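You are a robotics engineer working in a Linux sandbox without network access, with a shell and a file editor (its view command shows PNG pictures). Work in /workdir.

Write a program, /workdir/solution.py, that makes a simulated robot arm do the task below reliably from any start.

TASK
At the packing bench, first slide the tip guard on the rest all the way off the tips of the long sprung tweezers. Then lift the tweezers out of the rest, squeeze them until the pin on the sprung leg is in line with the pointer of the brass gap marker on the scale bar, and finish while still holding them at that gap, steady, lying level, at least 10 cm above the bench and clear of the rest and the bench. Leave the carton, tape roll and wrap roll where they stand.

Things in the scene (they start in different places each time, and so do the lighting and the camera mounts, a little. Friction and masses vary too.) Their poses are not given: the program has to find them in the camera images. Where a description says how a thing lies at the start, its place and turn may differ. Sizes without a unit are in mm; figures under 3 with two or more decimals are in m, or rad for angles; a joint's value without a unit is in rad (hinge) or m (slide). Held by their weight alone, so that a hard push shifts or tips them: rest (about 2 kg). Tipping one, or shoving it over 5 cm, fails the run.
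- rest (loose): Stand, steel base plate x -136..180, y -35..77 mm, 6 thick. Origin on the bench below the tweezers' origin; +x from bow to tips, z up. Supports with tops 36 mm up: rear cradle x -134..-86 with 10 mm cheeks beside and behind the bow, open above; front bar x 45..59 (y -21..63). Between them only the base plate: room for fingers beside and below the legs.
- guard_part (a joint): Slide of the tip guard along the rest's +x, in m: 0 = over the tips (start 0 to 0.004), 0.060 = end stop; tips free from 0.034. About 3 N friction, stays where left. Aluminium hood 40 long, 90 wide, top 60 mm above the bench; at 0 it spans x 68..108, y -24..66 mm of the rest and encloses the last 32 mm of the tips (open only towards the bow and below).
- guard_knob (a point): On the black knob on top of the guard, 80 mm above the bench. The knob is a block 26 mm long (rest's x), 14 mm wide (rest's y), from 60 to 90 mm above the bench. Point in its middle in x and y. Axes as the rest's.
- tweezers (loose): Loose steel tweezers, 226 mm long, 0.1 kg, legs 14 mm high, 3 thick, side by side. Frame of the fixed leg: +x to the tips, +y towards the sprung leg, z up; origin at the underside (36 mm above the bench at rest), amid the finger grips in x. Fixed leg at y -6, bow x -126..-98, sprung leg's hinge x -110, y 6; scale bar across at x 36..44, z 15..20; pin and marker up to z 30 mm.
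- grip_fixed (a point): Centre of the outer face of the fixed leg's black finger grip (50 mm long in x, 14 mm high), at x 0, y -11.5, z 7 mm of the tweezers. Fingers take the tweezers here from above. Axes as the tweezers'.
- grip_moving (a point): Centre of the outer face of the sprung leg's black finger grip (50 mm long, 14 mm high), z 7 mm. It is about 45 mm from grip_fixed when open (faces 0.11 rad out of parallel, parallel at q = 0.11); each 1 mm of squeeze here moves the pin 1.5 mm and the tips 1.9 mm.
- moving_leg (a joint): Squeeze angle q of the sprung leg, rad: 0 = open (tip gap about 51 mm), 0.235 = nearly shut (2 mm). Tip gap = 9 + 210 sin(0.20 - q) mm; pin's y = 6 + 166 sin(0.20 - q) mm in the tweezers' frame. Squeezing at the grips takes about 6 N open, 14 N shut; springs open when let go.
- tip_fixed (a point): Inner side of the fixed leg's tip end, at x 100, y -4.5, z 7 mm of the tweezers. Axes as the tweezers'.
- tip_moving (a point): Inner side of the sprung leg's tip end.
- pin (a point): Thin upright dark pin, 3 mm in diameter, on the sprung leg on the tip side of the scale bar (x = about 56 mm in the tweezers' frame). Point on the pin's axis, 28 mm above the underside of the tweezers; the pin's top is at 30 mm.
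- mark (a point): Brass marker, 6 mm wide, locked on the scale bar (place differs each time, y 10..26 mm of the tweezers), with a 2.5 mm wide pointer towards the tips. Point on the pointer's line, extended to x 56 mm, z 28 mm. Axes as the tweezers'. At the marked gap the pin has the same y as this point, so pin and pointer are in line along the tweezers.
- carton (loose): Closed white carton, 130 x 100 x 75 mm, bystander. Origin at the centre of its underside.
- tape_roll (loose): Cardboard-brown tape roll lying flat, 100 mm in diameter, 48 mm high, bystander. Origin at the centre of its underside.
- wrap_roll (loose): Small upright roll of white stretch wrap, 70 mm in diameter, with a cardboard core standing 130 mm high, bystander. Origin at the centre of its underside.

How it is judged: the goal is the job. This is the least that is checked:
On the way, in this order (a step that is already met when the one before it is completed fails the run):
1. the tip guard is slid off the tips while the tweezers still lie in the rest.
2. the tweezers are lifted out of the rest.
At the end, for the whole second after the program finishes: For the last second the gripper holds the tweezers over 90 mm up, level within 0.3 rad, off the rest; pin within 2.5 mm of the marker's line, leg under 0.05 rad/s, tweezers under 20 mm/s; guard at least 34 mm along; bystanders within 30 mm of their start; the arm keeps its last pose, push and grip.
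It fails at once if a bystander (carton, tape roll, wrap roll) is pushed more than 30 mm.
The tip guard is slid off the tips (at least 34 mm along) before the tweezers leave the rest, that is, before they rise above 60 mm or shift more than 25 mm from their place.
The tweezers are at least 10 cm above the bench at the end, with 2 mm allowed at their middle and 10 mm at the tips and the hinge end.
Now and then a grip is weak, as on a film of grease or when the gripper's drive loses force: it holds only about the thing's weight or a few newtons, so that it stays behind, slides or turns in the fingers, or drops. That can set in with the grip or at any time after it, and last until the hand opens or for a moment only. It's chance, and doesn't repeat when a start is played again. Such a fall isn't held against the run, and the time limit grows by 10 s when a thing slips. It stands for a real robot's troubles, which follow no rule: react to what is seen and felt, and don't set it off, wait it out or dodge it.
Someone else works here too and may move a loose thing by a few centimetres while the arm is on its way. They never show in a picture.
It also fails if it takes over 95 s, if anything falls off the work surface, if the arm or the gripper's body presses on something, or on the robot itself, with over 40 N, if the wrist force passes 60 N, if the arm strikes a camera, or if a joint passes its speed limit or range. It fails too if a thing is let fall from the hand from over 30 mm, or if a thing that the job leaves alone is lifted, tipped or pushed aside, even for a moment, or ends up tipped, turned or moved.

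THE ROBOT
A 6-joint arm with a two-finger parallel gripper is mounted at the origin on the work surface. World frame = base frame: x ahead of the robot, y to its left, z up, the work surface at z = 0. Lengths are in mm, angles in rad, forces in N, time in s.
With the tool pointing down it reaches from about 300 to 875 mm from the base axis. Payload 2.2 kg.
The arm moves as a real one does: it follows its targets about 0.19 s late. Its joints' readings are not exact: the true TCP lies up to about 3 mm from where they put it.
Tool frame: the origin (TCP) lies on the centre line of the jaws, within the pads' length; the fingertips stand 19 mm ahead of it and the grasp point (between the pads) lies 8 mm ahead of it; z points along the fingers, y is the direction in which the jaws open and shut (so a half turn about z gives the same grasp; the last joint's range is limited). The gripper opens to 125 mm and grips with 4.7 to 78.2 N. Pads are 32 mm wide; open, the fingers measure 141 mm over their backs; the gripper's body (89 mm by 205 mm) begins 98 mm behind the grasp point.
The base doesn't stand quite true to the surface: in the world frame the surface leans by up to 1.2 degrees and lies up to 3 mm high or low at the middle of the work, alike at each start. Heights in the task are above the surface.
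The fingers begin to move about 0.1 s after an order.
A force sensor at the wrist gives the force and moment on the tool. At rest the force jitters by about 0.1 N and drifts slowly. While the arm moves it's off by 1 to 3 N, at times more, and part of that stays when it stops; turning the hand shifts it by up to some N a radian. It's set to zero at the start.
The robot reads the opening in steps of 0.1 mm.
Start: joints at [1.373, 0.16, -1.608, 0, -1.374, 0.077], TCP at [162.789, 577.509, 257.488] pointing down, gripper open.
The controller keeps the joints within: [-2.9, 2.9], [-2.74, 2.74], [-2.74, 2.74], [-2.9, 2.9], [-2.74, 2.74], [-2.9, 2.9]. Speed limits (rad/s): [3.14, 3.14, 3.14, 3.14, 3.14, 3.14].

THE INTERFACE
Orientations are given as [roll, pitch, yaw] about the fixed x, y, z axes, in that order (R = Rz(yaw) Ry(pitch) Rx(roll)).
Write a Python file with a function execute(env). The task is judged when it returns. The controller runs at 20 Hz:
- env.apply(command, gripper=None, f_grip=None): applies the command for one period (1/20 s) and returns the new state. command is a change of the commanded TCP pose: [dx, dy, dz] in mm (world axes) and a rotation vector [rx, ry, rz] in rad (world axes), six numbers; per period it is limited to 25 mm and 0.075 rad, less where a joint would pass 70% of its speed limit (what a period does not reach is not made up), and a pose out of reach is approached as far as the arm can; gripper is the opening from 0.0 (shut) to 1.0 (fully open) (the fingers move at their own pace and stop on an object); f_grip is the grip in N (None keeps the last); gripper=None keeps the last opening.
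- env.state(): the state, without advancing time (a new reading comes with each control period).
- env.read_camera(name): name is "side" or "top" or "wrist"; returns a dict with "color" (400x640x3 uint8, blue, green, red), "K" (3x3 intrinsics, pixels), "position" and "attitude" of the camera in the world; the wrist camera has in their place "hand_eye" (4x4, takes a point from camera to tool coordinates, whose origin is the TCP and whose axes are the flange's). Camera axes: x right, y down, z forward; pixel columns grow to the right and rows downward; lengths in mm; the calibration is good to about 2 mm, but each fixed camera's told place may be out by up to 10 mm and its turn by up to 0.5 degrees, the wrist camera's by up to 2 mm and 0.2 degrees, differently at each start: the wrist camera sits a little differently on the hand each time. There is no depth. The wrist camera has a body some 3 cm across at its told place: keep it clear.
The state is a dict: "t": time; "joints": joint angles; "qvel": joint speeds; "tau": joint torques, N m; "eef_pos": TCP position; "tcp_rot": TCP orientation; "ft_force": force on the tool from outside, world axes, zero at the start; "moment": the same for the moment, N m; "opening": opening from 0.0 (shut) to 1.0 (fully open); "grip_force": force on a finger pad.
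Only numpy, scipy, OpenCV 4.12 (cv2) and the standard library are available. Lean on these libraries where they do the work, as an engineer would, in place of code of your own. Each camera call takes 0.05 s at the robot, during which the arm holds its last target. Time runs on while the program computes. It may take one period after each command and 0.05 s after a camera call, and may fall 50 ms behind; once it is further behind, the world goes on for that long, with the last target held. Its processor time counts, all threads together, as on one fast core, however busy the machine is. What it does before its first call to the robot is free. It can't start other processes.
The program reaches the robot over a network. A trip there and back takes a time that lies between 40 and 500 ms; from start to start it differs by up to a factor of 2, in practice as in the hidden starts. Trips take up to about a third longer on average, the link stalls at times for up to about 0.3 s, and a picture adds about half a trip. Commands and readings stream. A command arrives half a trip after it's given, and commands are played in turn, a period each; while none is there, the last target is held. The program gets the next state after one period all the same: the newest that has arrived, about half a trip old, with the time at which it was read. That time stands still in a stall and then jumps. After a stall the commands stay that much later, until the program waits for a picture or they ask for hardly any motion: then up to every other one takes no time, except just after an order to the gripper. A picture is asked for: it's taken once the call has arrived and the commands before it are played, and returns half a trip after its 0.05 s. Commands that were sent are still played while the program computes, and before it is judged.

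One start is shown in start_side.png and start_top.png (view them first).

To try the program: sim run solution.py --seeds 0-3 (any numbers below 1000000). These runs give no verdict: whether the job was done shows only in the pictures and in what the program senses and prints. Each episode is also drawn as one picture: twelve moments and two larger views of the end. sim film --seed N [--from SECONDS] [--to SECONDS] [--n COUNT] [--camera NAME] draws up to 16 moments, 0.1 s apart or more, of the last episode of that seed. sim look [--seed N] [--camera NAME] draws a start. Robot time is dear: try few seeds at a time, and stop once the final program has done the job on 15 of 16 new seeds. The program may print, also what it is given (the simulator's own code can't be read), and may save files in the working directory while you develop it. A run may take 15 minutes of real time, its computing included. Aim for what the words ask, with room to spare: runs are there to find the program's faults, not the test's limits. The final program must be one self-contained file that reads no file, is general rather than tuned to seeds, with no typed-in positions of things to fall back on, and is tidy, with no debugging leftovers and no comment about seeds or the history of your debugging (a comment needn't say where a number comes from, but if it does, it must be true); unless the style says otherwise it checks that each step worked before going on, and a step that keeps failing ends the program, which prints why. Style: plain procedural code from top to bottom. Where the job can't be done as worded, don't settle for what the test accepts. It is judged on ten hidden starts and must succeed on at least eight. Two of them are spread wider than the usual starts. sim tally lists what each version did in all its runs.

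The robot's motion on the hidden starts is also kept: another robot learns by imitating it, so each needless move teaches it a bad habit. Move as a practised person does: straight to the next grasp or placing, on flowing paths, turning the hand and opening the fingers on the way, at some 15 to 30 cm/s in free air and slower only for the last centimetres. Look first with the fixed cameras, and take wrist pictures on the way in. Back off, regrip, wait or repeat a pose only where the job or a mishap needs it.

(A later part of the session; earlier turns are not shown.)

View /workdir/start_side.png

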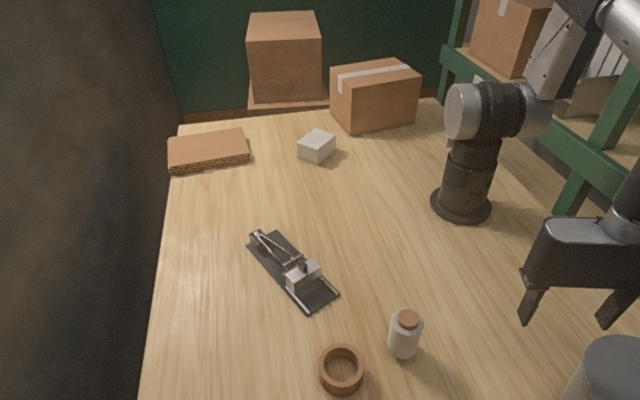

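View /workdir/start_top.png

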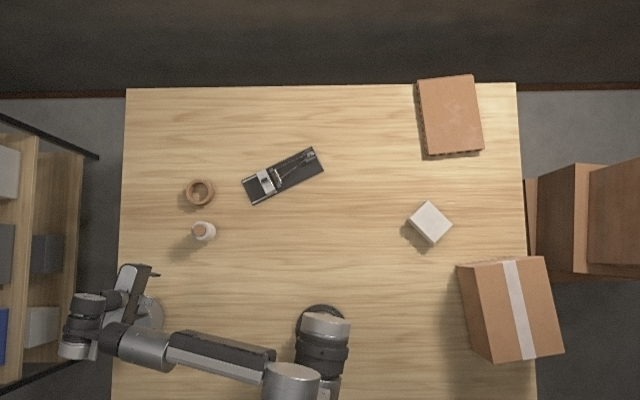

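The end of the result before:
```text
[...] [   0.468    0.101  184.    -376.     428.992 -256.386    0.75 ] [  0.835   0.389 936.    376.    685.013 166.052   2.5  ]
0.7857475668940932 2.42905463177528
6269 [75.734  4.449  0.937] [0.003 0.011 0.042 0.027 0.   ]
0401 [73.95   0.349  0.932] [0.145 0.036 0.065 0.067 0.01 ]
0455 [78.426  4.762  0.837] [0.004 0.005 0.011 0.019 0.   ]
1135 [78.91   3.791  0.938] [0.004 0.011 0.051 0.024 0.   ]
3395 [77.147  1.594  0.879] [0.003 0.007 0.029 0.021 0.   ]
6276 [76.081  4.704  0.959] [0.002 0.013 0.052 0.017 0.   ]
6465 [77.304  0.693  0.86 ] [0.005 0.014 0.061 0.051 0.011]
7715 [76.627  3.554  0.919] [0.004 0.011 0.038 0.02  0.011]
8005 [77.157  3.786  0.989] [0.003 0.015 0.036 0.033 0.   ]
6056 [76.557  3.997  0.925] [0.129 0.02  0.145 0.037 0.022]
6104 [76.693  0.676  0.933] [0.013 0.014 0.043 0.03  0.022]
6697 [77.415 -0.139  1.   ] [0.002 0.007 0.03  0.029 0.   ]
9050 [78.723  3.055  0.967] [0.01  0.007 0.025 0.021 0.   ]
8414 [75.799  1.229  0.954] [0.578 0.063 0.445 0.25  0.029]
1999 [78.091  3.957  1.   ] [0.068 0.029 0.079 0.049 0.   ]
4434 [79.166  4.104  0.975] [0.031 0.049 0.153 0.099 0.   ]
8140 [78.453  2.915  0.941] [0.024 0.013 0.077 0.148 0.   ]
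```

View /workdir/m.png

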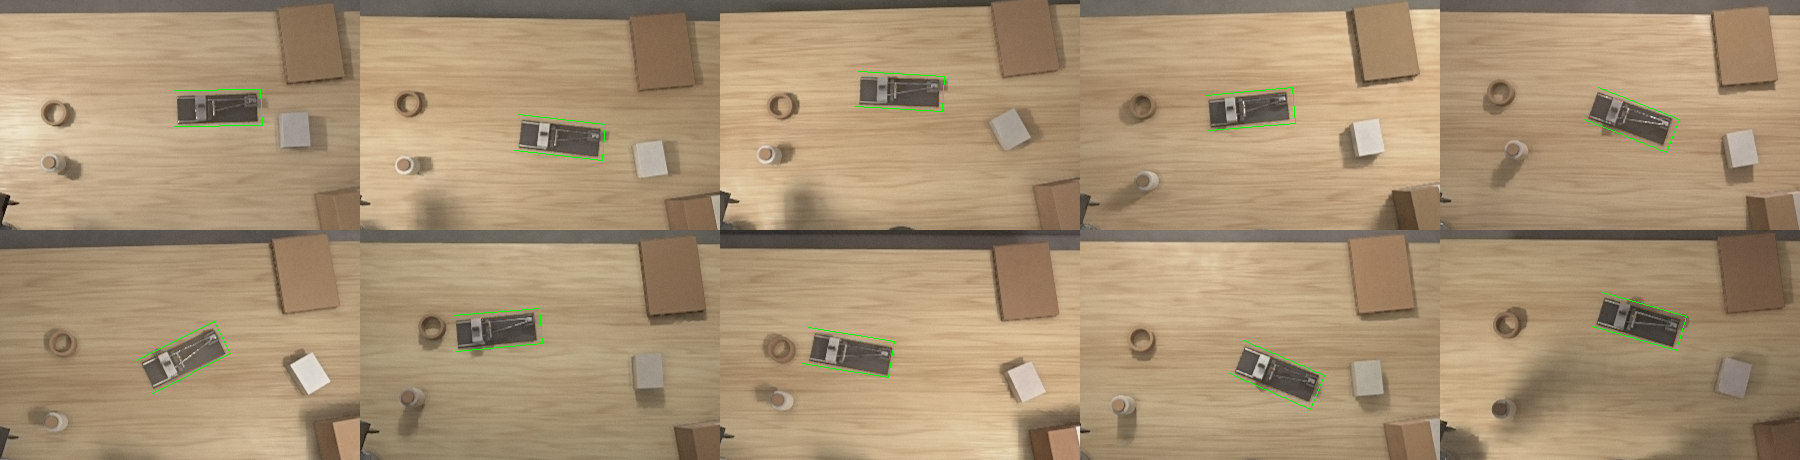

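```bash
cd /workdir; cp solution.py sol_tint.py; python3 - <<'E'
s=open('solution.py').read()
s=s.replace(''', "tint": warm / (red + blue + 10)}''','}')
s=s.replace('''    wood = np.percentile(view["tint"][view["seen"] > 0], 75)
    grey = np.clip(2 - 4 * view["tint"] / wood, -1, 1)''','''    wood = np.percentile(view["warm"][view["seen"] > 0], 75)
    grey = np.clip(2.25 - 5 * view["warm"] / wood, -1, 1)''')
open('solution.py','w').write(s)
E
sed -i "s/v\['tint'\],poly,.25/v['warm'],poly,85/" t7.py; python3 t7.py
```

```text
[[   0.795    0.373  616.    -376.     582.038  -46.089    1.775]
 [   0.822    0.344  472.    -376.     468.142  -30.562    1.7  ]
 [   0.746    0.261  376.    -360.     481.516 -132.312    1.45 ]
 [   0.617    0.12   216.     -72.     532.25   -51.265    2.   ]
 [   0.812    0.313  512.    -376.     614.623 -101.845    1.175]
 [   0.797    0.281  552.    -376.     592.067 -102.284    1.25 ]
 [   0.827    0.304  408.    -376.     507.161    6.621    1.325]
 [   0.795    0.267  408.    -376.     599.174   -3.696    1.675]]
[   0.617    0.101  200.    -376.     433.529 -256.087    0.775] [  0.861   0.373 624.    376.    685.013 164.468   2.5  ]
0.8309230208247086 2.405489716509819
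6269 [75.732  4.446  0.937] [0.003 0.011 0.042 0.027 0.   ]
0401 [73.941  0.352  0.934] [0.145 0.036 0.081 0.032 0.01 ]
0455 [78.427  4.76   0.837] [0.004 0.005 0.013 0.009 0.   ]
1135 [78.907  3.788  0.938] [0.002 0.005 0.019 0.009 0.   ]
3395 [77.15   1.597  0.879] [0.003 0.007 0.029 0.011 0.   ]
6276 [76.076  4.702  0.959] [0.002 0.013 0.043 0.012 0.   ]
6465 [77.3    0.682  0.862] [0.005 0.014 0.061 0.025 0.011]
7715 [76.628  3.557  0.916] [0.007 0.011 0.038 0.015 0.   ]
8005 [77.153  3.782  0.989] [0.003 0.018 0.041 0.04  0.   ]
6056 [76.559  3.997  0.927] [0.129 0.02  0.153 0.037 0.011]
6104 [76.694  0.677  0.94 ] [0.013 0.014 0.042 0.024 0.043]
6697 [77.413 -0.145  1.   ] [0.002 0.006 0.02  0.033 0.   ]
9050 [78.723  3.052  0.967] [0.006 0.01  0.017 0.018 0.   ]
8414 [75.876  1.275  0.956] [0.585 0.035 0.4   0.281 0.029]
1999 [78.094  3.955  1.   ] [0.068 0.028 0.077 0.061 0.   ]
4434 [79.158  4.086  0.975] [0.021 0.031 0.069 0.052 0.   ]
8140 [78.489  2.896  0.941] [0.016 0.009 0.075 0.099 0.   ]
```

```bash
cd /workdir; sed -i 's/score > 0.25 else/score > 0.4 else/' solution.py; cat solution.py; awk 'length>120{print FILENAME": "FNR}' solution.py
```

```text
"""Slide the tip guard open, lift the tweezers and hold them squeezed to the marked gap.

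The top camera finds the rest roughly; the wrist camera then fits edge models of the rest and of
the tweezers. Lengths are in mm, angles in rad, forces in N. Poses are 4x4 matrices.
"""
from functools import lru_cache, partial

import cv2
import numpy as np
from scipy.interpolate import BPoly
from scipy.optimize import least_squares
from scipy.signal.windows import hann
from scipy.spatial.transform import Rotation

cv2.setNumThreads(1)

# Robot
PERIOD = 0.05
START_POSITION, START_YAW = (162.789, 577.509, 257.488), 1.296
STROKE, FINGERTIP = 125.0, 19.0

# Rest and guard, in the rest's frame
PLATE_X, PLATE_Y, PLATE_TOP = (-136.0, 180.0), (-35.0, 77.0), 6.0
PLATE_MIDDLE = np.array([np.mean(PLATE_X), np.mean(PLATE_Y), PLATE_TOP])
SEAT_HEIGHT = 36.0
HOOD_X, HOOD_TOP, GUARD_STOP = (68.0, 108.0), 60.0, 60.0
KNOB_X, KNOB_Y, KNOB_TOP, KNOB_WIDTH = 88.0, 21.0, 90.0, 14.0

# Tweezers, in their own frame
BOW_END, TIP_END, LEG_TOP, LEG_WIDTH = -126.0, 100.0, 14.0, 3.0
FIXED_LEG_Y, FIXED_GRIP_Y, HINGE_X, HINGE_Y = -6.0, -11.5, -110.0, 6.0
OPEN_ANGLE, PIN_RADIUS = 0.20, 166.0
OPEN_GAP, GAP_PER_RAD = 46.4, 112.0  # finger gap on the grips at q = 0, and its fall with q
BAR_X, BAR_Y, BAR_TOP = (36.0, 44.0), (-7.7, 56.7), 20.0
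POINTER_X, POINTER_Z, MARK_RANGE = (47.0, 51.0), 27.0, (10.0, 26.0)

# Plan
TRIES = 4
APPROACH_GAP, CARRY_GAP = 68.0, 41.0
KNOB_FORCE, SQUEEZE_FORCE = 20.0, 30.0
SLIDE_GOAL, SLIDE_ENOUGH = 56.0, 45.0
DEEP, SHALLOW = 5.0, -3.0  # fingertips below the tweezers' underside, in the seat and out of it
HOLD_HEIGHT = 120.0
PIN_TOLERANCE = 1.0

# Model fits: the least share of edge points that must fit, and the expected errors of the
# start values (x, y, z, roll, pitch, yaw, joint)
GOOD_FIT = 0.6
SPREAD_REST = (10, 10, 6, 0.01, 0.01, 0.05, 10)
SPREAD_SEATED = (5, 5, 1.5, 0.005, 0.005, 0.05, 0.001)
SPREAD_HELD = (5, 5, 3, 0.01, 0.15, 0.05, 0.003)
SPREAD_LYING = (5, 5, 15, 0.1, 0.15, 0.05, 0.001)

# Edges show in brightness, in warmth (red minus blue) or, for steel, in whichever suits the background
LIGHT, WARM, STEEL = range(3)
WOOD_WARMTH = 32.0


class StepFailed(Exception):
    """A step of the job could not be done."""


# ---------------------------------------------------------------- geometry

def pose(position=(0, 0, 0), rpy=(0, 0, 0)):
    T = np.eye(4)
    T[:3, :3] = Rotation.from_euler("xyz", rpy).as_matrix()
    T[:3, 3] = position
    return T


def place(T, points):
    return np.asarray(points, float) @ T[:3, :3].T + T[:3, 3]


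def yaw_of(T):
    return np.arctan2(T[1, 0], T[0, 0])


def tilt_of(T):
    return np.arccos(np.clip(T[2, 2], -1, 1))


def levelled(T, pivot=(0, 0, 0)):
    """The level pose that has the same heading as T and the same place for the point pivot."""
    return pose(place(T, pivot), (0, 0, yaw_of(T))) @ pose(np.negative(pivot))


def hand_at(T, point):
    """The hand pointing down the z axis of T, its TCP at point, its camera towards +x."""
    return T @ pose(point, (np.pi, 0, 0))


def separation(A, B):
    """Distance and angle between two poses."""
    return np.linalg.norm(A[:3, 3] - B[:3, 3]), Rotation.from_matrix(A[:3, :3].T @ B[:3, :3]).magnitude()


def pin_y(q):
    return HINGE_Y + PIN_RADIUS * np.sin(OPEN_ANGLE - q)


def q_for_pin(y):
    return OPEN_ANGLE - np.arcsin((y - HINGE_Y) / PIN_RADIUS)


def gap_for_q(q):
    return OPEN_GAP - GAP_PER_RAD * q


def q_for_gap(gap):
    return (OPEN_GAP - gap) / GAP_PER_RAD


# ---------------------------------------------------------------- pictures

def project(view, points):
    pixels = place(view["from_world"], points) @ view["K"].T
    return pixels[..., :2] / pixels[..., 2:]


def sample(image, pixels):
    return cv2.remap(image, pixels.astype(np.float32), None, cv2.INTER_LINEAR)


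def make_view(shot, state):
    """A picture's channels, its camera pose and the mask of what the gripper does not hide."""
    blue, green, red = cv2.split(cv2.GaussianBlur(shot["color"].astype(np.float32), (0, 0), 0.7))
    light, warm = (blue + green + red) / 3, red - blue
    seen = np.zeros_like(light)
    seen[3:-3, 3:-3] = 1
    view = {"K": shot["K"], "seen": seen, "light": light, "warm": warm}
    if "hand_eye" not in shot:
        view["from_world"] = np.linalg.inv(pose(shot["position"], shot["attitude"]))
        return view
    view["tool"] = tool = pose(state["eef_pos"], state["tcp_rot"])
    view["from_world"] = np.linalg.inv(tool @ shot["hand_eye"])
    seen[int(project(view, place(tool, (14, 0, -90)))[1]):] = 0
    for side in (-1, 1):
        finger = [(x, side * (state["opening"] * STROKE / 2 + y), z) for x in (-19, 19)
                  for y, z in ((-2, 21), (11, 21), (-2, -70), (22, -70))]
        cv2.fillConvexPoly(seen, cv2.convexHull(project(view, place(tool, finger)).astype(np.int32)), 0)
    return view


def match_pattern(view, image, plane, draw, cell, reach, turns):
    """Score and pose of the best match of the pattern draw(x, y) in the xy plane of a pose."""
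    half = int(190 / cell)
    size = half + int(reach / cell)
    to_plane = np.array([[cell, 0, -size * cell], [0, cell, -size * cell], [0, 0, 0], [0, 0, 1]])
    flat = cv2.warpPerspective(image * view["seen"], view["K"] @ (view["from_world"] @ plane)[:3] @ to_plane,
                               (2 * size + 1,) * 2, flags=cv2.INTER_LINEAR | cv2.WARP_INVERSE_MAP)
    axis = np.arange(-half, half + 1) * cell
    pattern = draw(*np.meshgrid(axis, axis)).astype(np.float32)
    pattern /= np.abs(pattern).sum()
    matches = []
    for turn in turns:
        spin = cv2.getRotationMatrix2D((half, half), -np.degrees(turn), 1)
        scores = cv2.matchTemplate(flat, cv2.warpAffine(pattern, spin, pattern.shape), cv2.TM_CCORR)
        _, score, _, (column, row) = cv2.minMaxLoc(scores)
        matches.append((score, (to_plane @ (column + half, row + half, 1))[:3], turn))
    score, shift, turn = max(matches, key=lambda match: match[0])
    return score, plane @ pose(shift, (0, 0, turn))


def edge(start, end, uphill, channel, spacing):
    """Rows of (point, level direction in which the channel rises, channel) along a straight edge."""
    count = int(np.linalg.norm(np.subtract(end, start)) / spacing) + 2
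    return np.c_[np.linspace(start, end, count), np.tile((*uphill, 0, channel), (count, 1))]


def find_steps(view, pixels, normals, channels, search):
    """Along each normal: offset of the nearby rising step, whether in sight, whether distinct."""
    offsets = np.arange(-search - 1, search + 1.01, 0.5)
    rays = pixels[:, None] + offsets[:, None] * normals[:, None]
    along = normals[:, None, ::-1] * (1, -1)
    light, warm = (np.mean([sample(view[name], rays + k * along) for k in range(-2, 3)], axis=0)
                   for name in ("light", "warm"))
    steel = np.where(warm[:, :1] > WOOD_WARMTH, -warm, light)
    profiles = np.choose(channels.astype(int)[:, None], (light, warm, steel))
    slopes, middles = profiles[:, 3:] - profiles[:, :-3], offsets[:-3] + 0.75
    peak = 1 + np.argmax((slopes * np.exp(-0.5 * (middles / search) ** 2))[:, 1:-1], axis=1)
    before, top, after = (slopes[np.arange(len(peak)), peak + k] for k in (-1, 0, 1))
    fraction = np.clip((after - before) / np.maximum(2 * top - before - after, 1e-6), -1, 1)
    return middles[peak] + 0.25 * fraction, sample(view["seen"], rays).min(axis=1) > 0.99, top > 3


def fit_edges(view, edges_at, start, start_joint, spread):
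    """Fit a model's pose and its one joint to the picture's edges.

    spread holds the expected errors of the start values (shift, turn, joint).
    Returns the pose, the joint value and the share of the edge points in sight that fit.
    """
    def unpack(x):
        change = x * spread
        return start @ pose(change[:3], change[3:6]), start_joint + change[6]

    def model_pixels(x, uphill=0.0):
        T, joint = unpack(x)
        rows = edges_at(joint)
        return project(view, place(T, rows[:, :3] + uphill * rows[:, 3:6]))

    def misfit(x):
        return (np.sum((model_pixels(x) - pixels) * normals, axis=1) - offsets)[in_sight & distinct]

    def cost_terms(x):
        error = misfit(x) / (0.25 * search)
        return np.r_[error / (1 + error ** 2) ** 0.4, 0.7 * x]

    x = np.zeros(7)
    for search in (8, 5, 3, 2):
        pixels = model_pixels(x)
        normals = model_pixels(x, 0.5) - pixels
        normals /= np.linalg.norm(normals, axis=1, keepdims=True)
        offsets, in_sight, distinct = find_steps(view, pixels, normals, edges_at(start_joint)[:, 6], search)
        if np.sum(in_sight & distinct) < 30:
            return start, start_joint, 0.0
        x = least_squares(cost_terms, x, max_nfev=10, ftol=1e-3).x
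    return *unpack(x), np.sum(np.abs(misfit(x)) < 1) / in_sight.sum()


# ---------------------------------------------------------------- seeing the rest

def plate_pattern(x, y):
    outside = np.maximum(np.abs(x) - np.ptp(PLATE_X) / 2, np.abs(y) - np.ptp(PLATE_Y) / 2)
    return np.select([outside < -20, outside < 0, outside < 22], [0.3, 1.0, -1.0])


@lru_cache(8)
def rest_edges(slide):
    inset = np.array([0.5, -0.5])  # the bright bench bleeds over the dark plate's border
    (x0, x1), (y0, y1), z = PLATE_X + inset, PLATE_Y + inset, PLATE_TOP
    rear, knob_end = HOOD_X[0] + slide, KNOB_X + slide - 9
    rows = [edge((x0 + 4, y0, z), (x1 - 4, y0, z), (0, -1), WARM, 8),
            edge((x0 + 4, y1, z), (x1 - 4, y1, z), (0, 1), WARM, 8),
            edge((x1, y0 + 4, z), (x1, y1 - 4, z), (1, 0), WARM, 6),
            edge((x0, 35, z), (x0, y1 - 4, z), (-1, 0), WARM, 6),
            edge((rear, -18, HOOD_TOP), (rear, 60, HOOD_TOP), (1, 0), LIGHT, 5)]
    for side in (-1, 1):
        y = KNOB_Y + side * KNOB_WIDTH / 2
        rows.append(edge((knob_end, y, KNOB_TOP), (knob_end + 18, y, KNOB_TOP), (0, side), LIGHT, 4))
    return np.vstack(rows)


def match_plate(view, plane, cell, reach, turns):
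    """Match the grey base plate against the wood of the bench."""
    wood = np.percentile(view["warm"][view["seen"] > 0], 75)
    grey = np.clip(2.25 - 5 * view["warm"] / wood, -1, 1)
    return match_pattern(view, grey, plane, plate_pattern, cell, reach, turns)


def hood_strip(view, rest, xs):
    """Brightness at the height of the hood's top, to both sides of the knob, at each x of the rest."""
    spots = [[(x, y, HOOD_TOP) for y in (-12, -5, 2, 40, 47, 54)] for x in xs]
    return np.median(sample(view["light"], project(view, place(rest, spots))), axis=1)


def guard_slide(view, rest):
    """The guard's slide, from where the bright hood begins."""
    slides, width = np.arange(-20.0, 80.0), 10
    strip = hood_strip(view, rest, HOOD_X[0] + slides + 0.5)
    rise = np.correlate(strip, np.r_[-np.ones(width), np.ones(width)])
    return slides[np.argmax(rise) + width]


def see_rest_from_top(view):
    """Rough pose of the rest, sought over the arm's whole reach ahead; None if it is not seen."""
    _, plate = match_plate(view, pose((560, 0, PLATE_TOP)), 8, 380, np.arange(0, np.pi, 0.1))
    score, plate = match_plate(view, plate, 4, 16, np.linspace(-0.1, 0.1, 9))
    either_way = [plate @ pose(rpy=(0, 0, turn)) @ pose(-PLATE_MIDDLE) for turn in (0, np.pi)]
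    rest = max(either_way, key=lambda T: hood_strip(view, T, np.linspace(*HOOD_X, 10)).mean())
    return rest if score > 0.4 else None


def see_rest(view, guess):
    """Pose of the rest, slide of the guard and quality of the fit in a wrist picture."""
    _, plate = match_plate(view, guess @ pose(PLATE_MIDDLE), 4, 80, np.linspace(-0.4, 0.4, 21))
    rest = plate @ pose(-PLATE_MIDDLE)
    rest, slide, quality = fit_edges(view, rest_edges, rest, guard_slide(view, rest), SPREAD_REST)
    return levelled(rest, (KNOB_X, KNOB_Y, HOOD_TOP)), slide, quality


# ---------------------------------------------------------------- seeing the tweezers

def tweezer_pattern(x, y, q):
    sprung_y = HINGE_Y + (x - HINGE_X) * np.tan(OPEN_ANGLE - q)
    legs = (np.minimum(np.abs(y - FIXED_LEG_Y), np.abs(y - sprung_y)) < 2.1) & (x > BOW_END) & (x < TIP_END)
    bar = (x >= BAR_X[0]) & (x <= BAR_X[1]) & (y > BAR_Y[0]) & (y < BAR_Y[1])
    shape = (legs | bar).astype(np.float32)
    return shape - cv2.GaussianBlur(shape, (0, 0), 2.5)


@lru_cache(8)
def tweezer_edges(q):
    """The inner edge of the sprung leg is left out: the camera sees the side face next to it."""
    (x0, x1), (y0, y1), z = BAR_X, BAR_Y, BAR_TOP
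    rows = [edge((x0, y0 + 5, z), (x0, y1 - 2, z), (1, 0), STEEL, 3),
            edge((x1, y0 + 5, z), (x1, y1 - 2, z), (-1, 0), STEEL, 3),
            edge((x0 + 2, y1, z), (x1 - 2, y1, z), (0, -1), STEEL, 0.6),
            edge((x0 + 2, y0, z), (x1 - 2, y0, z), (0, 1), STEEL, 0.6),
            edge((BOW_END, -5, LEG_TOP), (BOW_END, 5, LEG_TOP), (1, 0), STEEL, 2)]
    length = TIP_END - HINGE_X
    for root_y, angle, sides in ((FIXED_LEG_Y, 0.0, (-1, 1)), (HINGE_Y, OPEN_ANGLE - q, (1,))):
        leg = pose((HINGE_X, root_y, LEG_TOP), (0, 0, angle))
        along, across = leg[:2, 0], leg[:2, 1]
        for side in sides:
            y = side * LEG_WIDTH / 2
            for near, far in ((20, 139), (177, 206)):
                rows.append(edge(*place(leg, [(near, y, 0), (far, y, 0)]), -side * across, STEEL, 3))
        rows.append(edge(*place(leg, [(length, -0.3, -2), (length, 0.3, -2)]), -along, STEEL, 0.14))
    return np.vstack(rows)


def see_tweezers(view, guesses, q, reach, turn, spread):
    """Pose, squeeze angle and quality of the fit, sought around each guessed pose, likeliest first."""
    steel = view["light"] - 2.2 * np.maximum(cv2.GaussianBlur(view["warm"], (0, 0), 0.8) - 15, 0)
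    ridges = np.minimum(cv2.morphologyEx(steel, cv2.MORPH_TOPHAT, np.ones((21, 21))), 50)
    turns = np.arange(-turn, turn + 0.001, 0.025)
    best = (None, q, -1.0)
    for guess in guesses:
        _, top = match_pattern(view, ridges, guess @ pose((0, 0, LEG_TOP)), partial(tweezer_pattern, q=q), 2, reach, turns)
        fit = fit_edges(view, tweezer_edges, top @ pose((0, 0, -LEG_TOP)), q, spread)
        if fit[2] > best[2] + 0.02:
            best = fit
    return best


def see_mark(view, tweezers, low, high):
    """The y of the brass pointer in the tweezers' frame, or None if it does not stand out."""
    ys = np.arange(low - 6, high + 6, 0.2)
    spots = [[(x, y, POINTER_Z) for x in np.linspace(*POINTER_X, 7)] for y in ys]
    brass = sample(view["warm"], project(view, place(tweezers, spots))).mean(axis=1)
    brass -= np.median(brass)
    weights = np.maximum(brass - brass.max() / 2, 0)
    if brass.max() < 10 or np.ptp(ys[weights > 0]) > 7:
        return None
    return np.average(ys, weights=weights)


# ---------------------------------------------------------------- moving

def send(arm, target, gap=None, force=None):
    """Command one period: the TCP to target and, if given, the fingers' gap and force."""
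    shift = target[:3, 3] - arm["target"][:3, 3]
    turn = Rotation.from_matrix(target[:3, :3] @ arm["target"][:3, :3].T).as_rotvec()
    arm["target"] = target
    return arm["env"].apply(np.r_[shift, turn], None if gap is None else gap / STROKE, force)


def pause(arm, seconds, gap=None):
    for _ in range(round(seconds / PERIOD)):
        send(arm, arm["target"], gap)


def glide(arm, goal, speed, via=(), gap=None):
    """Move smoothly to goal on a Bezier curve that bends towards the via points."""
    start = arm["target"]
    curve = BPoly(np.array([start[:3, 3], *via, goal[:3, 3]])[:, None], [0, 1])(np.linspace(0, 1, 200))
    lengths = np.r_[0, np.cumsum(np.linalg.norm(np.diff(curve, axis=0), axis=1))]
    turn = Rotation.from_matrix(goal[:3, :3] @ start[:3, :3].T).as_rotvec()
    duration = max(lengths[-1] / speed, np.linalg.norm(turn) / 0.8)
    pace = np.convolve(np.ones(int(duration / PERIOD) + 1), hann(12)[1:-1])
    for share in np.cumsum(pace) / pace.sum():
        position = [np.interp(share * lengths[-1], lengths, coordinate) for coordinate in curve.T]
        target = pose(position)
        target[:3, :3] = Rotation.from_rotvec(share * turn).as_matrix() @ start[:3, :3]
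        send(arm, target, gap)


def above(T, height):
    return T[:3, 3] + (0, 0, height)


def look(arm):
    """A wrist picture, taken when the arm has caught up with its target."""
    pause(arm, 0.25)
    for _ in range(TRIES):
        view = make_view(arm["env"].read_camera("wrist"), arm["env"].state())
        if separation(view["tool"], arm["target"])[0] < 3:
            return view
    arm["target"] = view["tool"]  # the controller did not take up the whole move
    return view


def gap_of(state):
    return state["opening"] * STROKE


def move_fingers(arm, gap, force, speed):
    """Ramp the fingers to gap and return the state once they are there or stopped by a thing."""
    start = gap_of(arm["env"].state())
    for between in np.linspace(start, gap, int(abs(gap - start) / speed / PERIOD) + 2)[1:]:
        send(arm, arm["target"], between, force)
    for _ in range(round(1.5 / PERIOD)):
        state = send(arm, arm["target"])
        if abs(gap_of(state) - gap) < 0.7 or state["grip_force"] > 0.8 * force:
            break
    return send(arm, arm["target"])


def yield_to_grip(arm, state):
    """Make the place where the gripped thing holds the hand the target, to relieve both."""
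    target = arm["target"].copy()
    target[:3, 3] = state["eef_pos"]
    send(arm, target)


def blocked(state):
    return np.linalg.norm(state["ft_force"]) > 25


# ---------------------------------------------------------------- the guard

def find_rest(env):
    for _ in range(TRIES):
        rest = see_rest_from_top(make_view(env.read_camera("top"), env.state()))
        if rest is not None:
            return rest
    raise StepFailed("the top camera does not show the rest")


def approach_guard(arm, rest):
    """Go to just above the knob and return the rest's pose and the slide as seen from there."""
    for _ in range(TRIES):
        hover = hand_at(rest, (60, KNOB_Y, 135))
        headroom = min(separation(arm["target"], hover)[0] / 4, 110)
        glide(arm, hover, 280, [above(hover, headroom)], APPROACH_GAP)
        seen, slide, quality = see_rest(look(arm), rest)
        distance, angle = separation(seen, rest)
        if quality > GOOD_FIT and distance < 45 and angle < 0.2 and -3 < slide < GUARD_STOP + 3:
            return seen, slide
        if quality > GOOD_FIT / 2:
            rest = seen
    raise StepFailed("the wrist camera does not show the rest clearly")


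def pull_knob(arm, rest, slide):
    """Grip the knob, draw it along the rest to just short of the end stop and let go."""
    grip = hand_at(rest, (KNOB_X + slide, KNOB_Y, HOOD_TOP + 10 + FINGERTIP))
    glide(arm, grip, 150, [above(grip, 35)])
    pause(arm, 0.1)
    state = move_fingers(arm, KNOB_WIDTH - 8, KNOB_FORCE, 200)
    yield_to_grip(arm, state)
    if abs(gap_of(state) - KNOB_WIDTH) < 3 and not blocked(state):
        glide(arm, arm["target"] @ pose((SLIDE_GOAL - slide, 0, 0)), 110)
        pause(arm, 0.1)
    pause(arm, 0.15, APPROACH_GAP)


def open_guard(arm, rest):
    """Slide the guard off the tips. Returns the tweezers' pose in the rest and the marker's y."""
    for _ in range(TRIES):
        rest, slide = approach_guard(arm, rest)
        if slide < SLIDE_GOAL - 5:
            pull_knob(arm, rest, slide)
        glide(arm, hand_at(rest, (15, 8, 125)), 220, [above(arm["target"], 50)])
        view = look(arm)
        seat, _, quality = see_tweezers(view, [rest @ pose((0, 0, SEAT_HEIGHT))], 0.0, 60, 0.3, SPREAD_SEATED)
        if quality < GOOD_FIT:
            why = "the tweezers are not seen in the rest"
        else:
            seat = levelled(seat, (0, 0, LEG_TOP))
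            rest = seat @ pose((0, 0, -SEAT_HEIGHT))
            mark = see_mark(view, seat, *MARK_RANGE)
            if guard_slide(view, rest) < SLIDE_ENOUGH:
                why = "the guard is not off the tips"
            elif mark is None:
                why = "the marker is not seen"
            else:
                return seat, mark
        print("Setback:", why)
    raise StepFailed(why)


# ---------------------------------------------------------------- the tweezers

def grip_on(tweezers, gap, depth):
    """The hand's pose on the finger grips, its pads turned a little towards the sprung leg's face."""
    return hand_at(tweezers @ pose((0, FIXED_GRIP_Y + gap / 2, 0), (0, 0, 0.013)), (0, 0, FINGERTIP - depth))


def grip_over(seat, height, depth):
    """The hand's pose with the tweezers at a height over their seat, legs amid the front bar."""
    swung = seat @ pose((HINGE_X, 0, height), (0, 0, 0.03)) @ pose((-HINGE_X, 0, 0))
    return grip_on(swung, CARRY_GAP, depth)


def holds_spring(state, gap):
    return state["grip_force"] > 4 and abs(gap_of(state) - gap) < 1.5


def take_tweezers(arm, tweezers, depth):
    """Close lightly on the finger grips; tells whether the spring is felt."""
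    grip = grip_on(tweezers, CARRY_GAP, depth)
    glide(arm, grip, 160, [place(grip, (0, 0, -45))])
    pause(arm, 0.1)
    state = move_fingers(arm, CARRY_GAP, SQUEEZE_FORCE, 90)
    yield_to_grip(arm, state)
    return holds_spring(state, CARRY_GAP) and not blocked(state)


def squeeze_to_mark(arm, mark, depth):
    """Squeeze until pin and pointer are seen in line and steady. Returns what went wrong, or None."""
    gap = gap_for_q(q_for_pin(mark))
    state = move_fingers(arm, gap, SQUEEZE_FORCE, 25)
    last_seen = None
    for _ in range(2 * TRIES):
        if not holds_spring(state, gap):
            return "the fingers lost their hold on the tweezers"
        view = look(arm)
        expected = view["tool"] @ np.linalg.inv(grip_on(np.eye(4), gap, depth))
        guesses = [expected @ pose(rpy=(0, pitch, 0)) for pitch in (0, -0.3, 0.3)]
        tweezers, q, quality = see_tweezers(view, guesses, q_for_gap(gap), 14, 0.1, SPREAD_HELD)
        if quality < GOOD_FIT or tilt_of(tweezers) > 0.15 or separation(tweezers, expected)[0] > 8:
            return "the tweezers slipped in the fingers"
        mark = see_mark(view, tweezers, mark, mark) or mark
        error = pin_y(q) - mark
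        tips = place(tweezers, (TIP_END, 0, 0))
        steady = last_seen is not None and np.linalg.norm(tips - last_seen) < 3
        last_seen = tips
        state = send(arm, arm["target"])
        if abs(error) > PIN_TOLERANCE:
            gap += gap_for_q(q_for_pin(mark)) - gap_for_q(q)
            state = move_fingers(arm, gap, SQUEEZE_FORCE, 25)
        elif steady and holds_spring(state, gap):
            print(f"Holding the tweezers at the mark: pin {error:+.1f} mm off, tilt {tilt_of(tweezers):.2f} rad.")
            return None
    return "the tweezers do not stay steady with the pin on the pointer's line"


def let_go(arm, seat, depth):
    """Open the hand, first lowering raised tweezers to their seat.

    The fingertips stop just above where the legs would lie, as the tweezers may drop out on the way.
    """
    low = grip_over(seat, LEG_TOP + depth + 1, depth)
    if arm["env"].state()["grip_force"] > 0.5 and arm["target"][2, 3] > low[2, 3] + 25:
        glide(arm, low, 120, gap=CARRY_GAP)
        pause(arm, 0.15)
    move_fingers(arm, APPROACH_GAP, SQUEEZE_FORCE, 120)


def find_tweezers_again(arm, seat):
    """Find the tweezers wherever they came to lie, in a picture taken from right above them."""
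    heights_and_pitches = [(0, 0), (-15, -0.2), (-15, 0.2), (3 - SEAT_HEIGHT, 0), (15, -0.1)]
    lying = seat
    for _ in range(TRIES):
        viewpoint = hand_at(levelled(lying), (-30, 8, 125))
        glide(arm, viewpoint, 200, [(*arm["target"][:2, 3], viewpoint[2, 3])])
        guesses = [pose((*lying[:2, 3], seat[2, 3] + height), (0, pitch, yaw_of(lying)))
                   for height, pitch in heights_and_pitches]
        tweezers, _, quality = see_tweezers(look(arm), guesses, 0.0, 90, 0.5, SPREAD_LYING)
        distance, angle = separation(levelled(tweezers), levelled(lying))
        if quality > GOOD_FIT and distance < 25 and angle < 0.2:
            return tweezers
        if quality > GOOD_FIT / 2:
            lying = tweezers
    raise StepFailed("the tweezers are not found lying flat")


def hold_at_mark(arm, seat, mark):
    """Lift the tweezers over their seat and squeeze them; after a slip take them anew."""
    tweezers, depth = seat, DEEP
    for attempt in range(TRIES):
        if attempt:
            let_go(arm, seat, depth)
            tweezers, depth = find_tweezers_again(arm, seat), SHALLOW
            if separation(tweezers, seat)[0] < 12 and tilt_of(tweezers) < 0.1:
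                tweezers, depth = pose((*tweezers[:2, 3], seat[2, 3]), (0, 0, yaw_of(tweezers))), DEEP
        if take_tweezers(arm, tweezers, depth):
            raised = grip_over(seat, HOLD_HEIGHT - SEAT_HEIGHT, depth)
            glide(arm, raised, 160, [(*arm["target"][:2, 3], raised[2, 3])])
            why = squeeze_to_mark(arm, mark, depth)
            if why is None:
                return
        else:
            why = "the fingers do not get a firm hold on the grips"
        print("Setback:", why)
    raise StepFailed(why)


def execute(env):
    arm = {"env": env, "target": pose(START_POSITION, (np.pi, 0, START_YAW))}
    try:
        rest = find_rest(env)
        seat, mark = open_guard(arm, rest)
        hold_at_mark(arm, seat, mark)
    except StepFailed as failure:
        print("Stopped:", failure)
solution.py: 321
```

```bash
cd /workdir; python3 - <<'E'
s=open('solution.py').read()
s=s.replace('''    best = (None, q, -1.0)
''','''    pattern = partial(tweezer_pattern, q=q)
    best = (None, q, -1.0)
''').replace("partial(tweezer_pattern, q=q), 2, reach","pattern, 2, reach")
s=s.replace("OPEN_GAP, GAP_PER_RAD = 46.4, 112.0  # finger gap on the grips at q = 0, and its fall with q","OPEN_GAP, GAP_PER_RAD = 46.4, 112.0  # finger gap on the grips at squeeze angle q = 0, and its fall with q")
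s=s.replace('''    """Open the hand, first lowering raised tweezers to their seat.
''','''    """Open the hand, first lowering raised tweezers to 2 cm or less over their seat.
''')
open('solution.py','w').write(s)
E
sim run solution.py --seeds 1000-1007
```

```text
seed 1000: ran (17.55 s, 0.35 s of it while the program computed)
  peaks (forces smoothed over 0.04 s; joint_speed as a share of its limit): {'wrist_N': 6.45, 'joint_speed': 0.22}
  printed:
    Holding the tweezers at the mark: pin -0.1 mm off, tilt 0.02 rad.
seed 1001: ran (17.47 s, 0.38 s of it while the program computed)
  peaks (forces smoothed over 0.04 s; joint_speed as a share of its limit): {'wrist_N': 8.02, 'joint_speed': 0.27}
  printed:
    Holding the tweezers at the mark: pin -0.2 mm off, tilt 0.02 rad.
seed 1002: ran (17.79 s, 0.39 s of it while the program computed)
  peaks (forces smoothed over 0.04 s; joint_speed as a share of its limit): {'wrist_N': 7.08, 'joint_speed': 0.25}
  printed:
    Holding the tweezers at the mark: pin +0.2 mm off, tilt 0.03 rad.
seed 1003: ran (16.16 s, 0.36 s of it while the program computed)
  peaks (forces smoothed over 0.04 s; joint_speed as a share of its limit): {'wrist_N': 7.27, 'joint_speed': 0.26}
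  printed:
    Holding the tweezers at the mark: pin +0.1 mm off, tilt 0.03 rad.
seed 1004: ran (18.01 s, 0.35 s of it while the program computed)
  peaks (forces smoothed over 0.04 s; joint_speed as a share of its limit): {'wrist_N': 9.19, 'joint_speed': 0.21}
  printed:
    Holding the tweezers at the mark: pin +0.5 mm off, tilt 0.03 rad.
seed 1005: ran (16.82 s, 0.46 s of it while the program computed)
  peaks (forces smoothed over 0.04 s; joint_speed as a share of its limit): {'wrist_N': 7.9, 'joint_speed': 0.29}
  printed:
    Holding the tweezers at the mark: pin +0.1 mm off, tilt 0.01 rad.
seed 1006: ran (18.58 s, 0.28 s of it while the program computed)
  peaks (forces smoothed over 0.04 s; joint_speed as a share of its limit): {'wrist_N': 7.2, 'joint_speed': 0.19}
  printed:
    Holding the tweezers at the mark: pin +0.0 mm off, tilt 0.02 rad.
seed 1007: ran (17.86 s, 0.48 s of it while the program computed)
  peaks (forces smoothed over 0.04 s; joint_speed as a share of its limit): {'wrist_N': 10.55, 'joint_speed': 0.19}
  printed:
    Holding the tweezers at the mark: pin -0.2 mm off, tilt 0.02 rad.
seed 1000 drawn, picture: /workdir/pics/film_30_1000.png
seed 1001 drawn, picture: /workdir/pics/film_30_1001.png
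seed 1002 drawn, picture: /workdir/pics/film_30_1002.png
seed 1003 drawn, picture: /workdir/pics/film_30_1003.png
seed 1004 drawn, picture: /workdir/pics/film_30_1004.png
seed 1005 drawn, picture: /workdir/pics/film_30_1005.png
seed 1006 drawn, picture: /workdir/pics/film_30_1006.png
seed 1007 drawn, picture: /workdir/pics/film_30_1007.png
8 run
```

```bash
cd /workdir; sim run solution.py --seeds 1008-1015; python3 -c "
import cv2,glob,numpy as np
ims=[]
for s in range(1000,1016):
    im=cv2.imread(glob.glob(f'pics/film_*_{s}.png')[0]);w=im[675:1015,120:400];w=cv2.resize(w,None,fx=1.15,fy=1.15,interpolation=cv2.INTER_CUBIC)
    sd=cv2.resize(im[450:675,990:1140],(int(150*w.shape[0]/225),w.shape[0]))[:,40:200]
    t=np.hstack([w,sd]);cv2.putText(t,str(s),(5,40),0,.7,(0,0,255),2);ims.append(t)
cv2.imwrite('m.png',np.vstack([np.hstack(ims[i:i+4]) for i in range(0,16,4)]))"
```

View /workdir/m.png

```text
seed 1008: ran (15.65 s, 0.47 s of it while the program computed)
  peaks (forces smoothed over 0.04 s; joint_speed as a share of its limit): {'wrist_N': 6.48, 'joint_speed': 0.3}
  printed:
    Holding the tweezers at the mark: pin +0.0 mm off, tilt 0.02 rad.
seed 1009: ran (17.54 s, 0.42 s of it while the program computed)
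  peaks (forces smoothed over 0.04 s; joint_speed as a share of its limit): {'wrist_N': 8.76, 'joint_speed': 0.23}
  printed:
    Holding the tweezers at the mark: pin -0.6 mm off, tilt 0.05 rad.
seed 1010: ran (15.72 s, 0.42 s of it while the program computed)
  peaks (forces smoothed over 0.04 s; joint_speed as a share of its limit): {'wrist_N': 5.87, 'joint_speed': 0.33}
  printed:
    Holding the tweezers at the mark: pin +0.7 mm off, tilt 0.02 rad.
seed 1011: ran (17.57 s, 0.37 s of it while the program computed)
  peaks (forces smoothed over 0.04 s; joint_speed as a share of its limit): {'wrist_N': 9.87, 'joint_speed': 0.2}
  printed:
    Holding the tweezers at the mark: pin +0.2 mm off, tilt 0.04 rad.
seed 1012: ran (15.34 s, 0.45 s of it while the program computed)
  peaks (forces smoothed over 0.04 s; joint_speed as a share of its limit): {'wrist_N': 6.61, 'joint_speed': 0.27}
  printed:
    Holding the tweezers at the mark: pin -0.8 mm off, tilt 0.02 rad.
seed 1013: ran (16.63 s, 0.46 s of it while the program computed)
  peaks (forces smoothed over 0.04 s; joint_speed as a share of its limit): {'wrist_N': 4.51, 'joint_speed': 0.23}
  printed:
    Holding the tweezers at the mark: pin -0.4 mm off, tilt 0.02 rad.
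seed 1014: ran (17.82 s, 0.33 s of it while the program computed)
  peaks (forces smoothed over 0.04 s; joint_speed as a share of its limit): {'wrist_N': 5.93, 'joint_speed': 0.32}
  printed:
    Holding the tweezers at the mark: pin -0.2 mm off, tilt 0.01 rad.
seed 1015: ran (17.55 s, 0.42 s of it while the program computed)
  peaks (forces smoothed over 0.04 s; joint_speed as a share of its limit): {'wrist_N': 9.97, 'joint_speed': 0.19}
  printed:
    Holding the tweezers at the mark: pin +0.0 mm off, tilt 0.03 rad.
seed 1008 drawn, picture: /workdir/pics/film_38_1008.png
seed 1009 drawn, picture: /workdir/pics/film_38_1009.png
seed 1010 drawn, picture: /workdir/pics/film_38_1010.png
seed 1011 drawn, picture: /workdir/pics/film_38_1011.png
seed 1012 drawn, picture: /workdir/pics/film_38_1012.png
seed 1013 drawn, picture: /workdir/pics/film_38_1013.png
seed 1014 drawn, picture: /workdir/pics/film_38_1014.png
seed 1015 drawn, picture: /workdir/pics/film_38_1015.png
8 run
```

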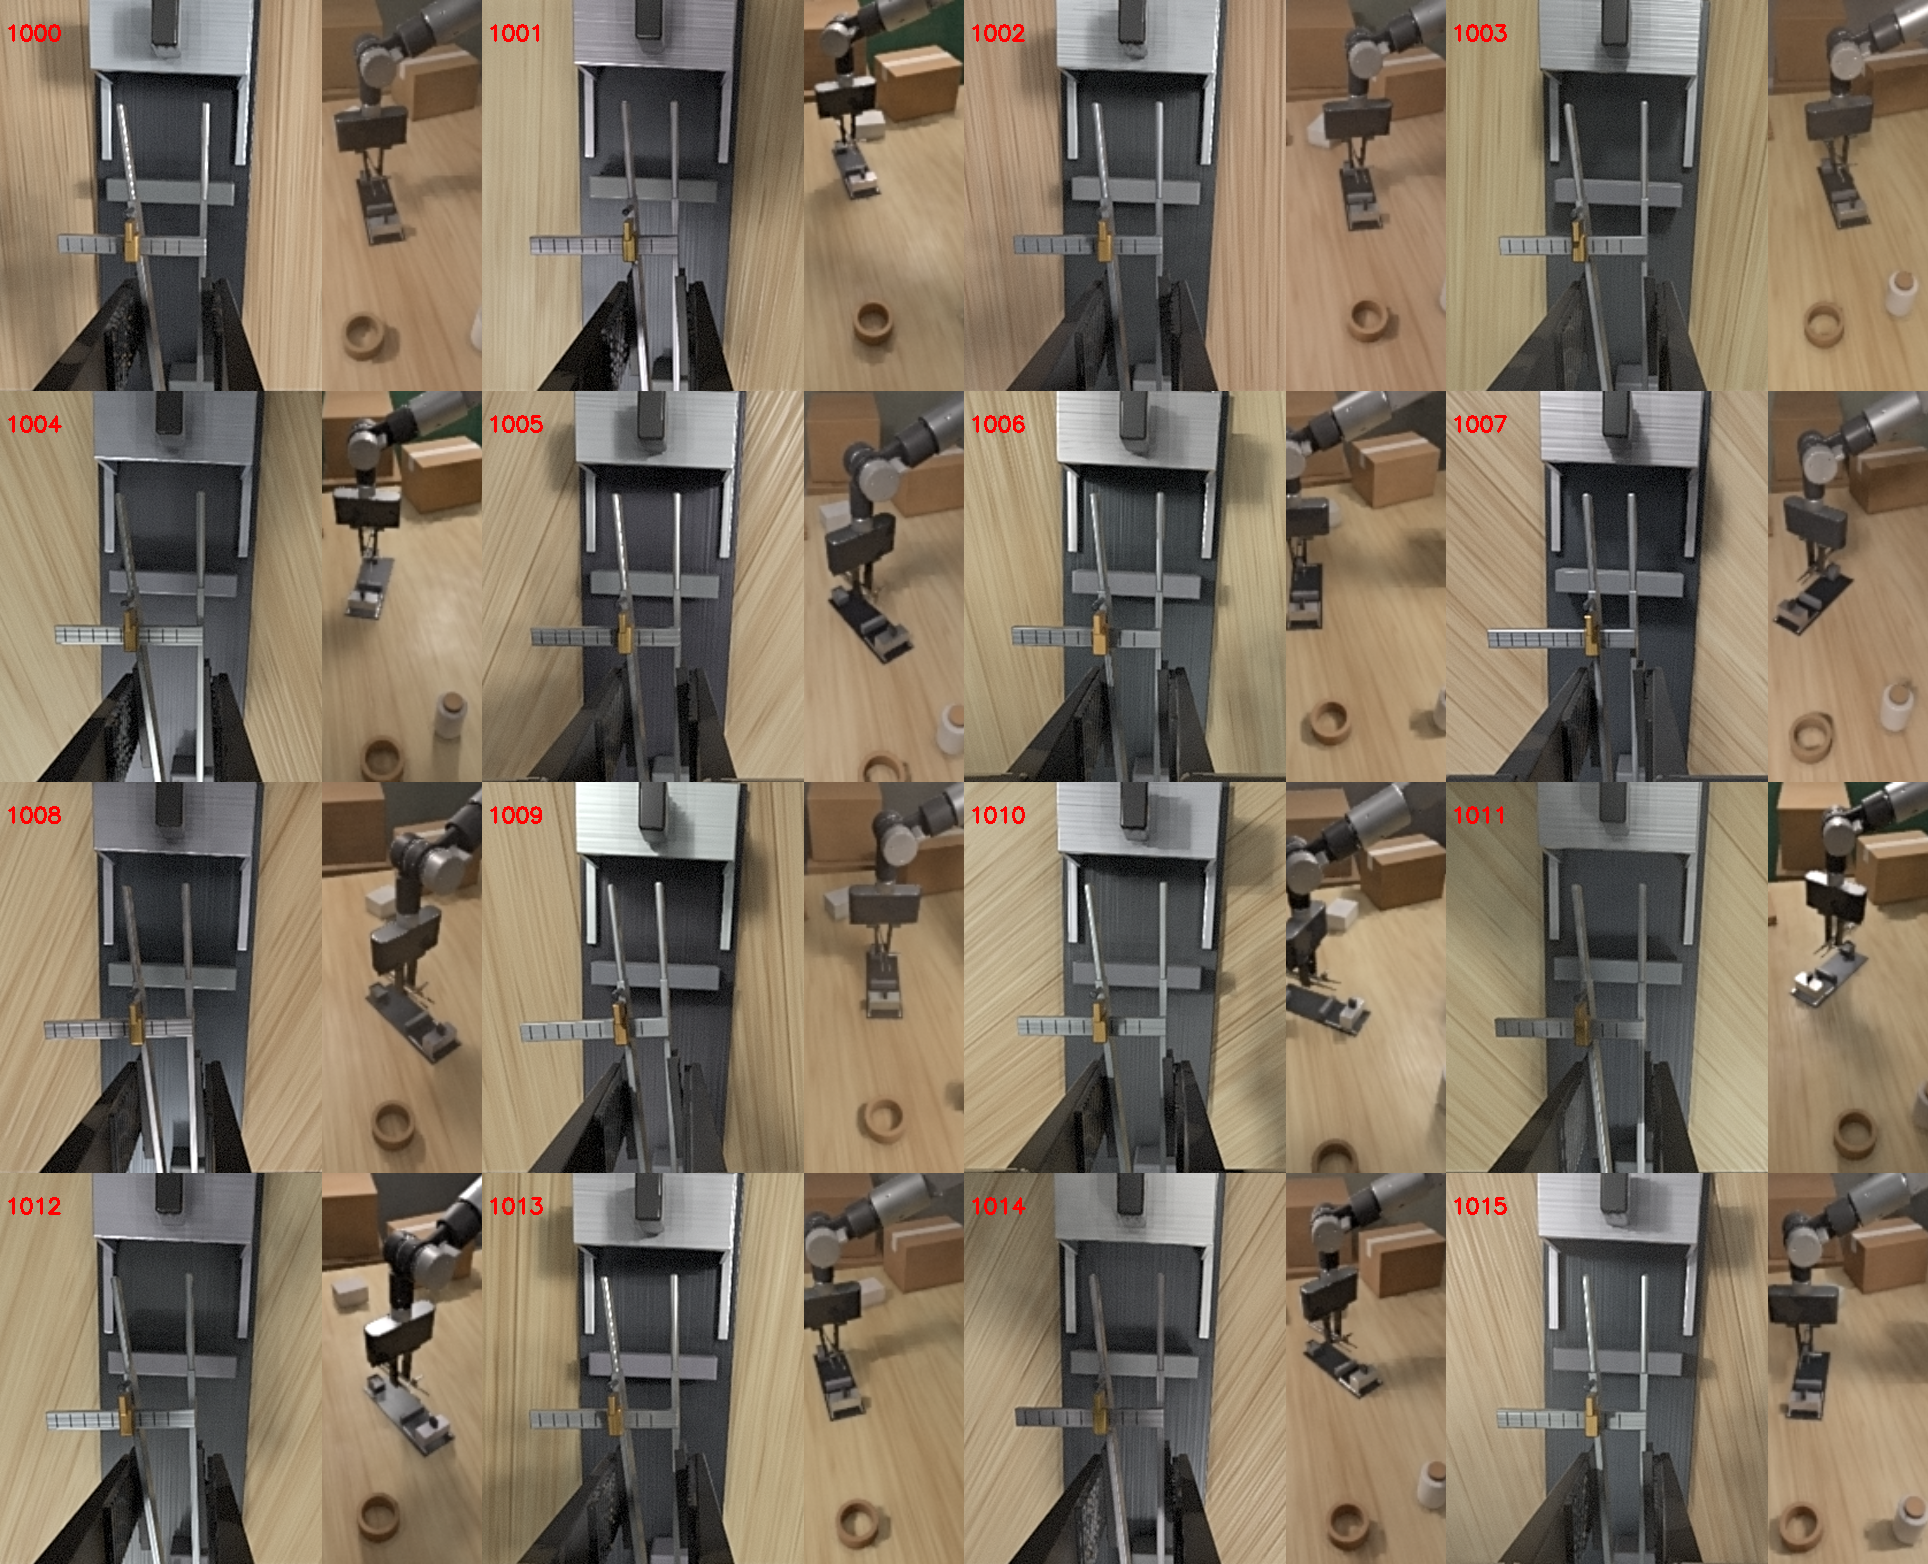

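```bash
cd /workdir; python3 - <<'E'
import solution as S, numpy as np
seat=S.pose((550,20,33),(0,0,1.4))
for off in (S.pose((2,-2,4),(.03,.04,-.04)), S.pose((4,17,-10),(.09,-.17,-.28))):
    res=iter(["slip",None]); S.squeeze_to_mark=lambda *a:next(res)
    S.let_go=S.glide=lambda *a,**k:None; S.find_tweezers_again=lambda *a:seat@off
    S.take_tweezers=lambda arm,T,d:(print(T[:3,3].round(1),round(S.tilt_of(T),3),round(S.yaw_of(T),3),d),True)[1]
    S.hold_at_mark({"target":seat},seat,18)
E
sim tally | tail -25; mkdir -p dev && mv *.py d m*.png dev/ && mv dev/solution.py . ; rm -rf __pycache__; ls
```

```text
[550.  20.  33.] 0.0 1.4 5.0
Setback: slip
[552.3  21.6  33. ] 0.0 1.36 5.0
[550.  20.  33.] 0.0 1.4 5.0
Setback: slip
[533.9  26.8  23. ] 0.192 1.12 -3.0
version 1, p0.py: 1 runs, on seeds 0; peak wrist force 0 N, highest fall 0 mm, largest shift of a thing to be left alone 0 mm
version 2, p1.py: 2 runs, on seeds 0-1; peak wrist force 1 N, highest fall 0 mm, largest shift of a thing to be left alone 0 mm
version 3, dev.py: 2 runs, on seeds 2-3; peak wrist force 14 N, highest fall 0 mm, largest shift of a thing to be left alone 0 mm
version 4, dev.py: 1 runs, on seeds 4; peak wrist force 12 N, highest fall 0 mm, largest shift of a thing to be left alone 0 mm
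version 5, dev.py: 8 runs, on seeds 5-12; peak wrist force 10 N, highest fall 0 mm, largest shift of a thing to be left alone 0 mm
version 6, dev.py: 4 runs, on seeds 13-16; peak wrist force 10 N, highest fall 56 mm, largest shift of a thing to be left alone 0 mm
version 7, dev.py: 4 runs, on seeds 17-20; peak wrist force 10 N, highest fall 86 mm, largest shift of a thing to be left alone 0 mm
version 8, solution.py as it stands: 16 runs, on seeds 1000-1015; peak wrist force 11 N, highest fall 0 mm, largest shift of a thing to be left alone 0 mm
dev
pics
solution.py
start_side.png
start_top.png
```

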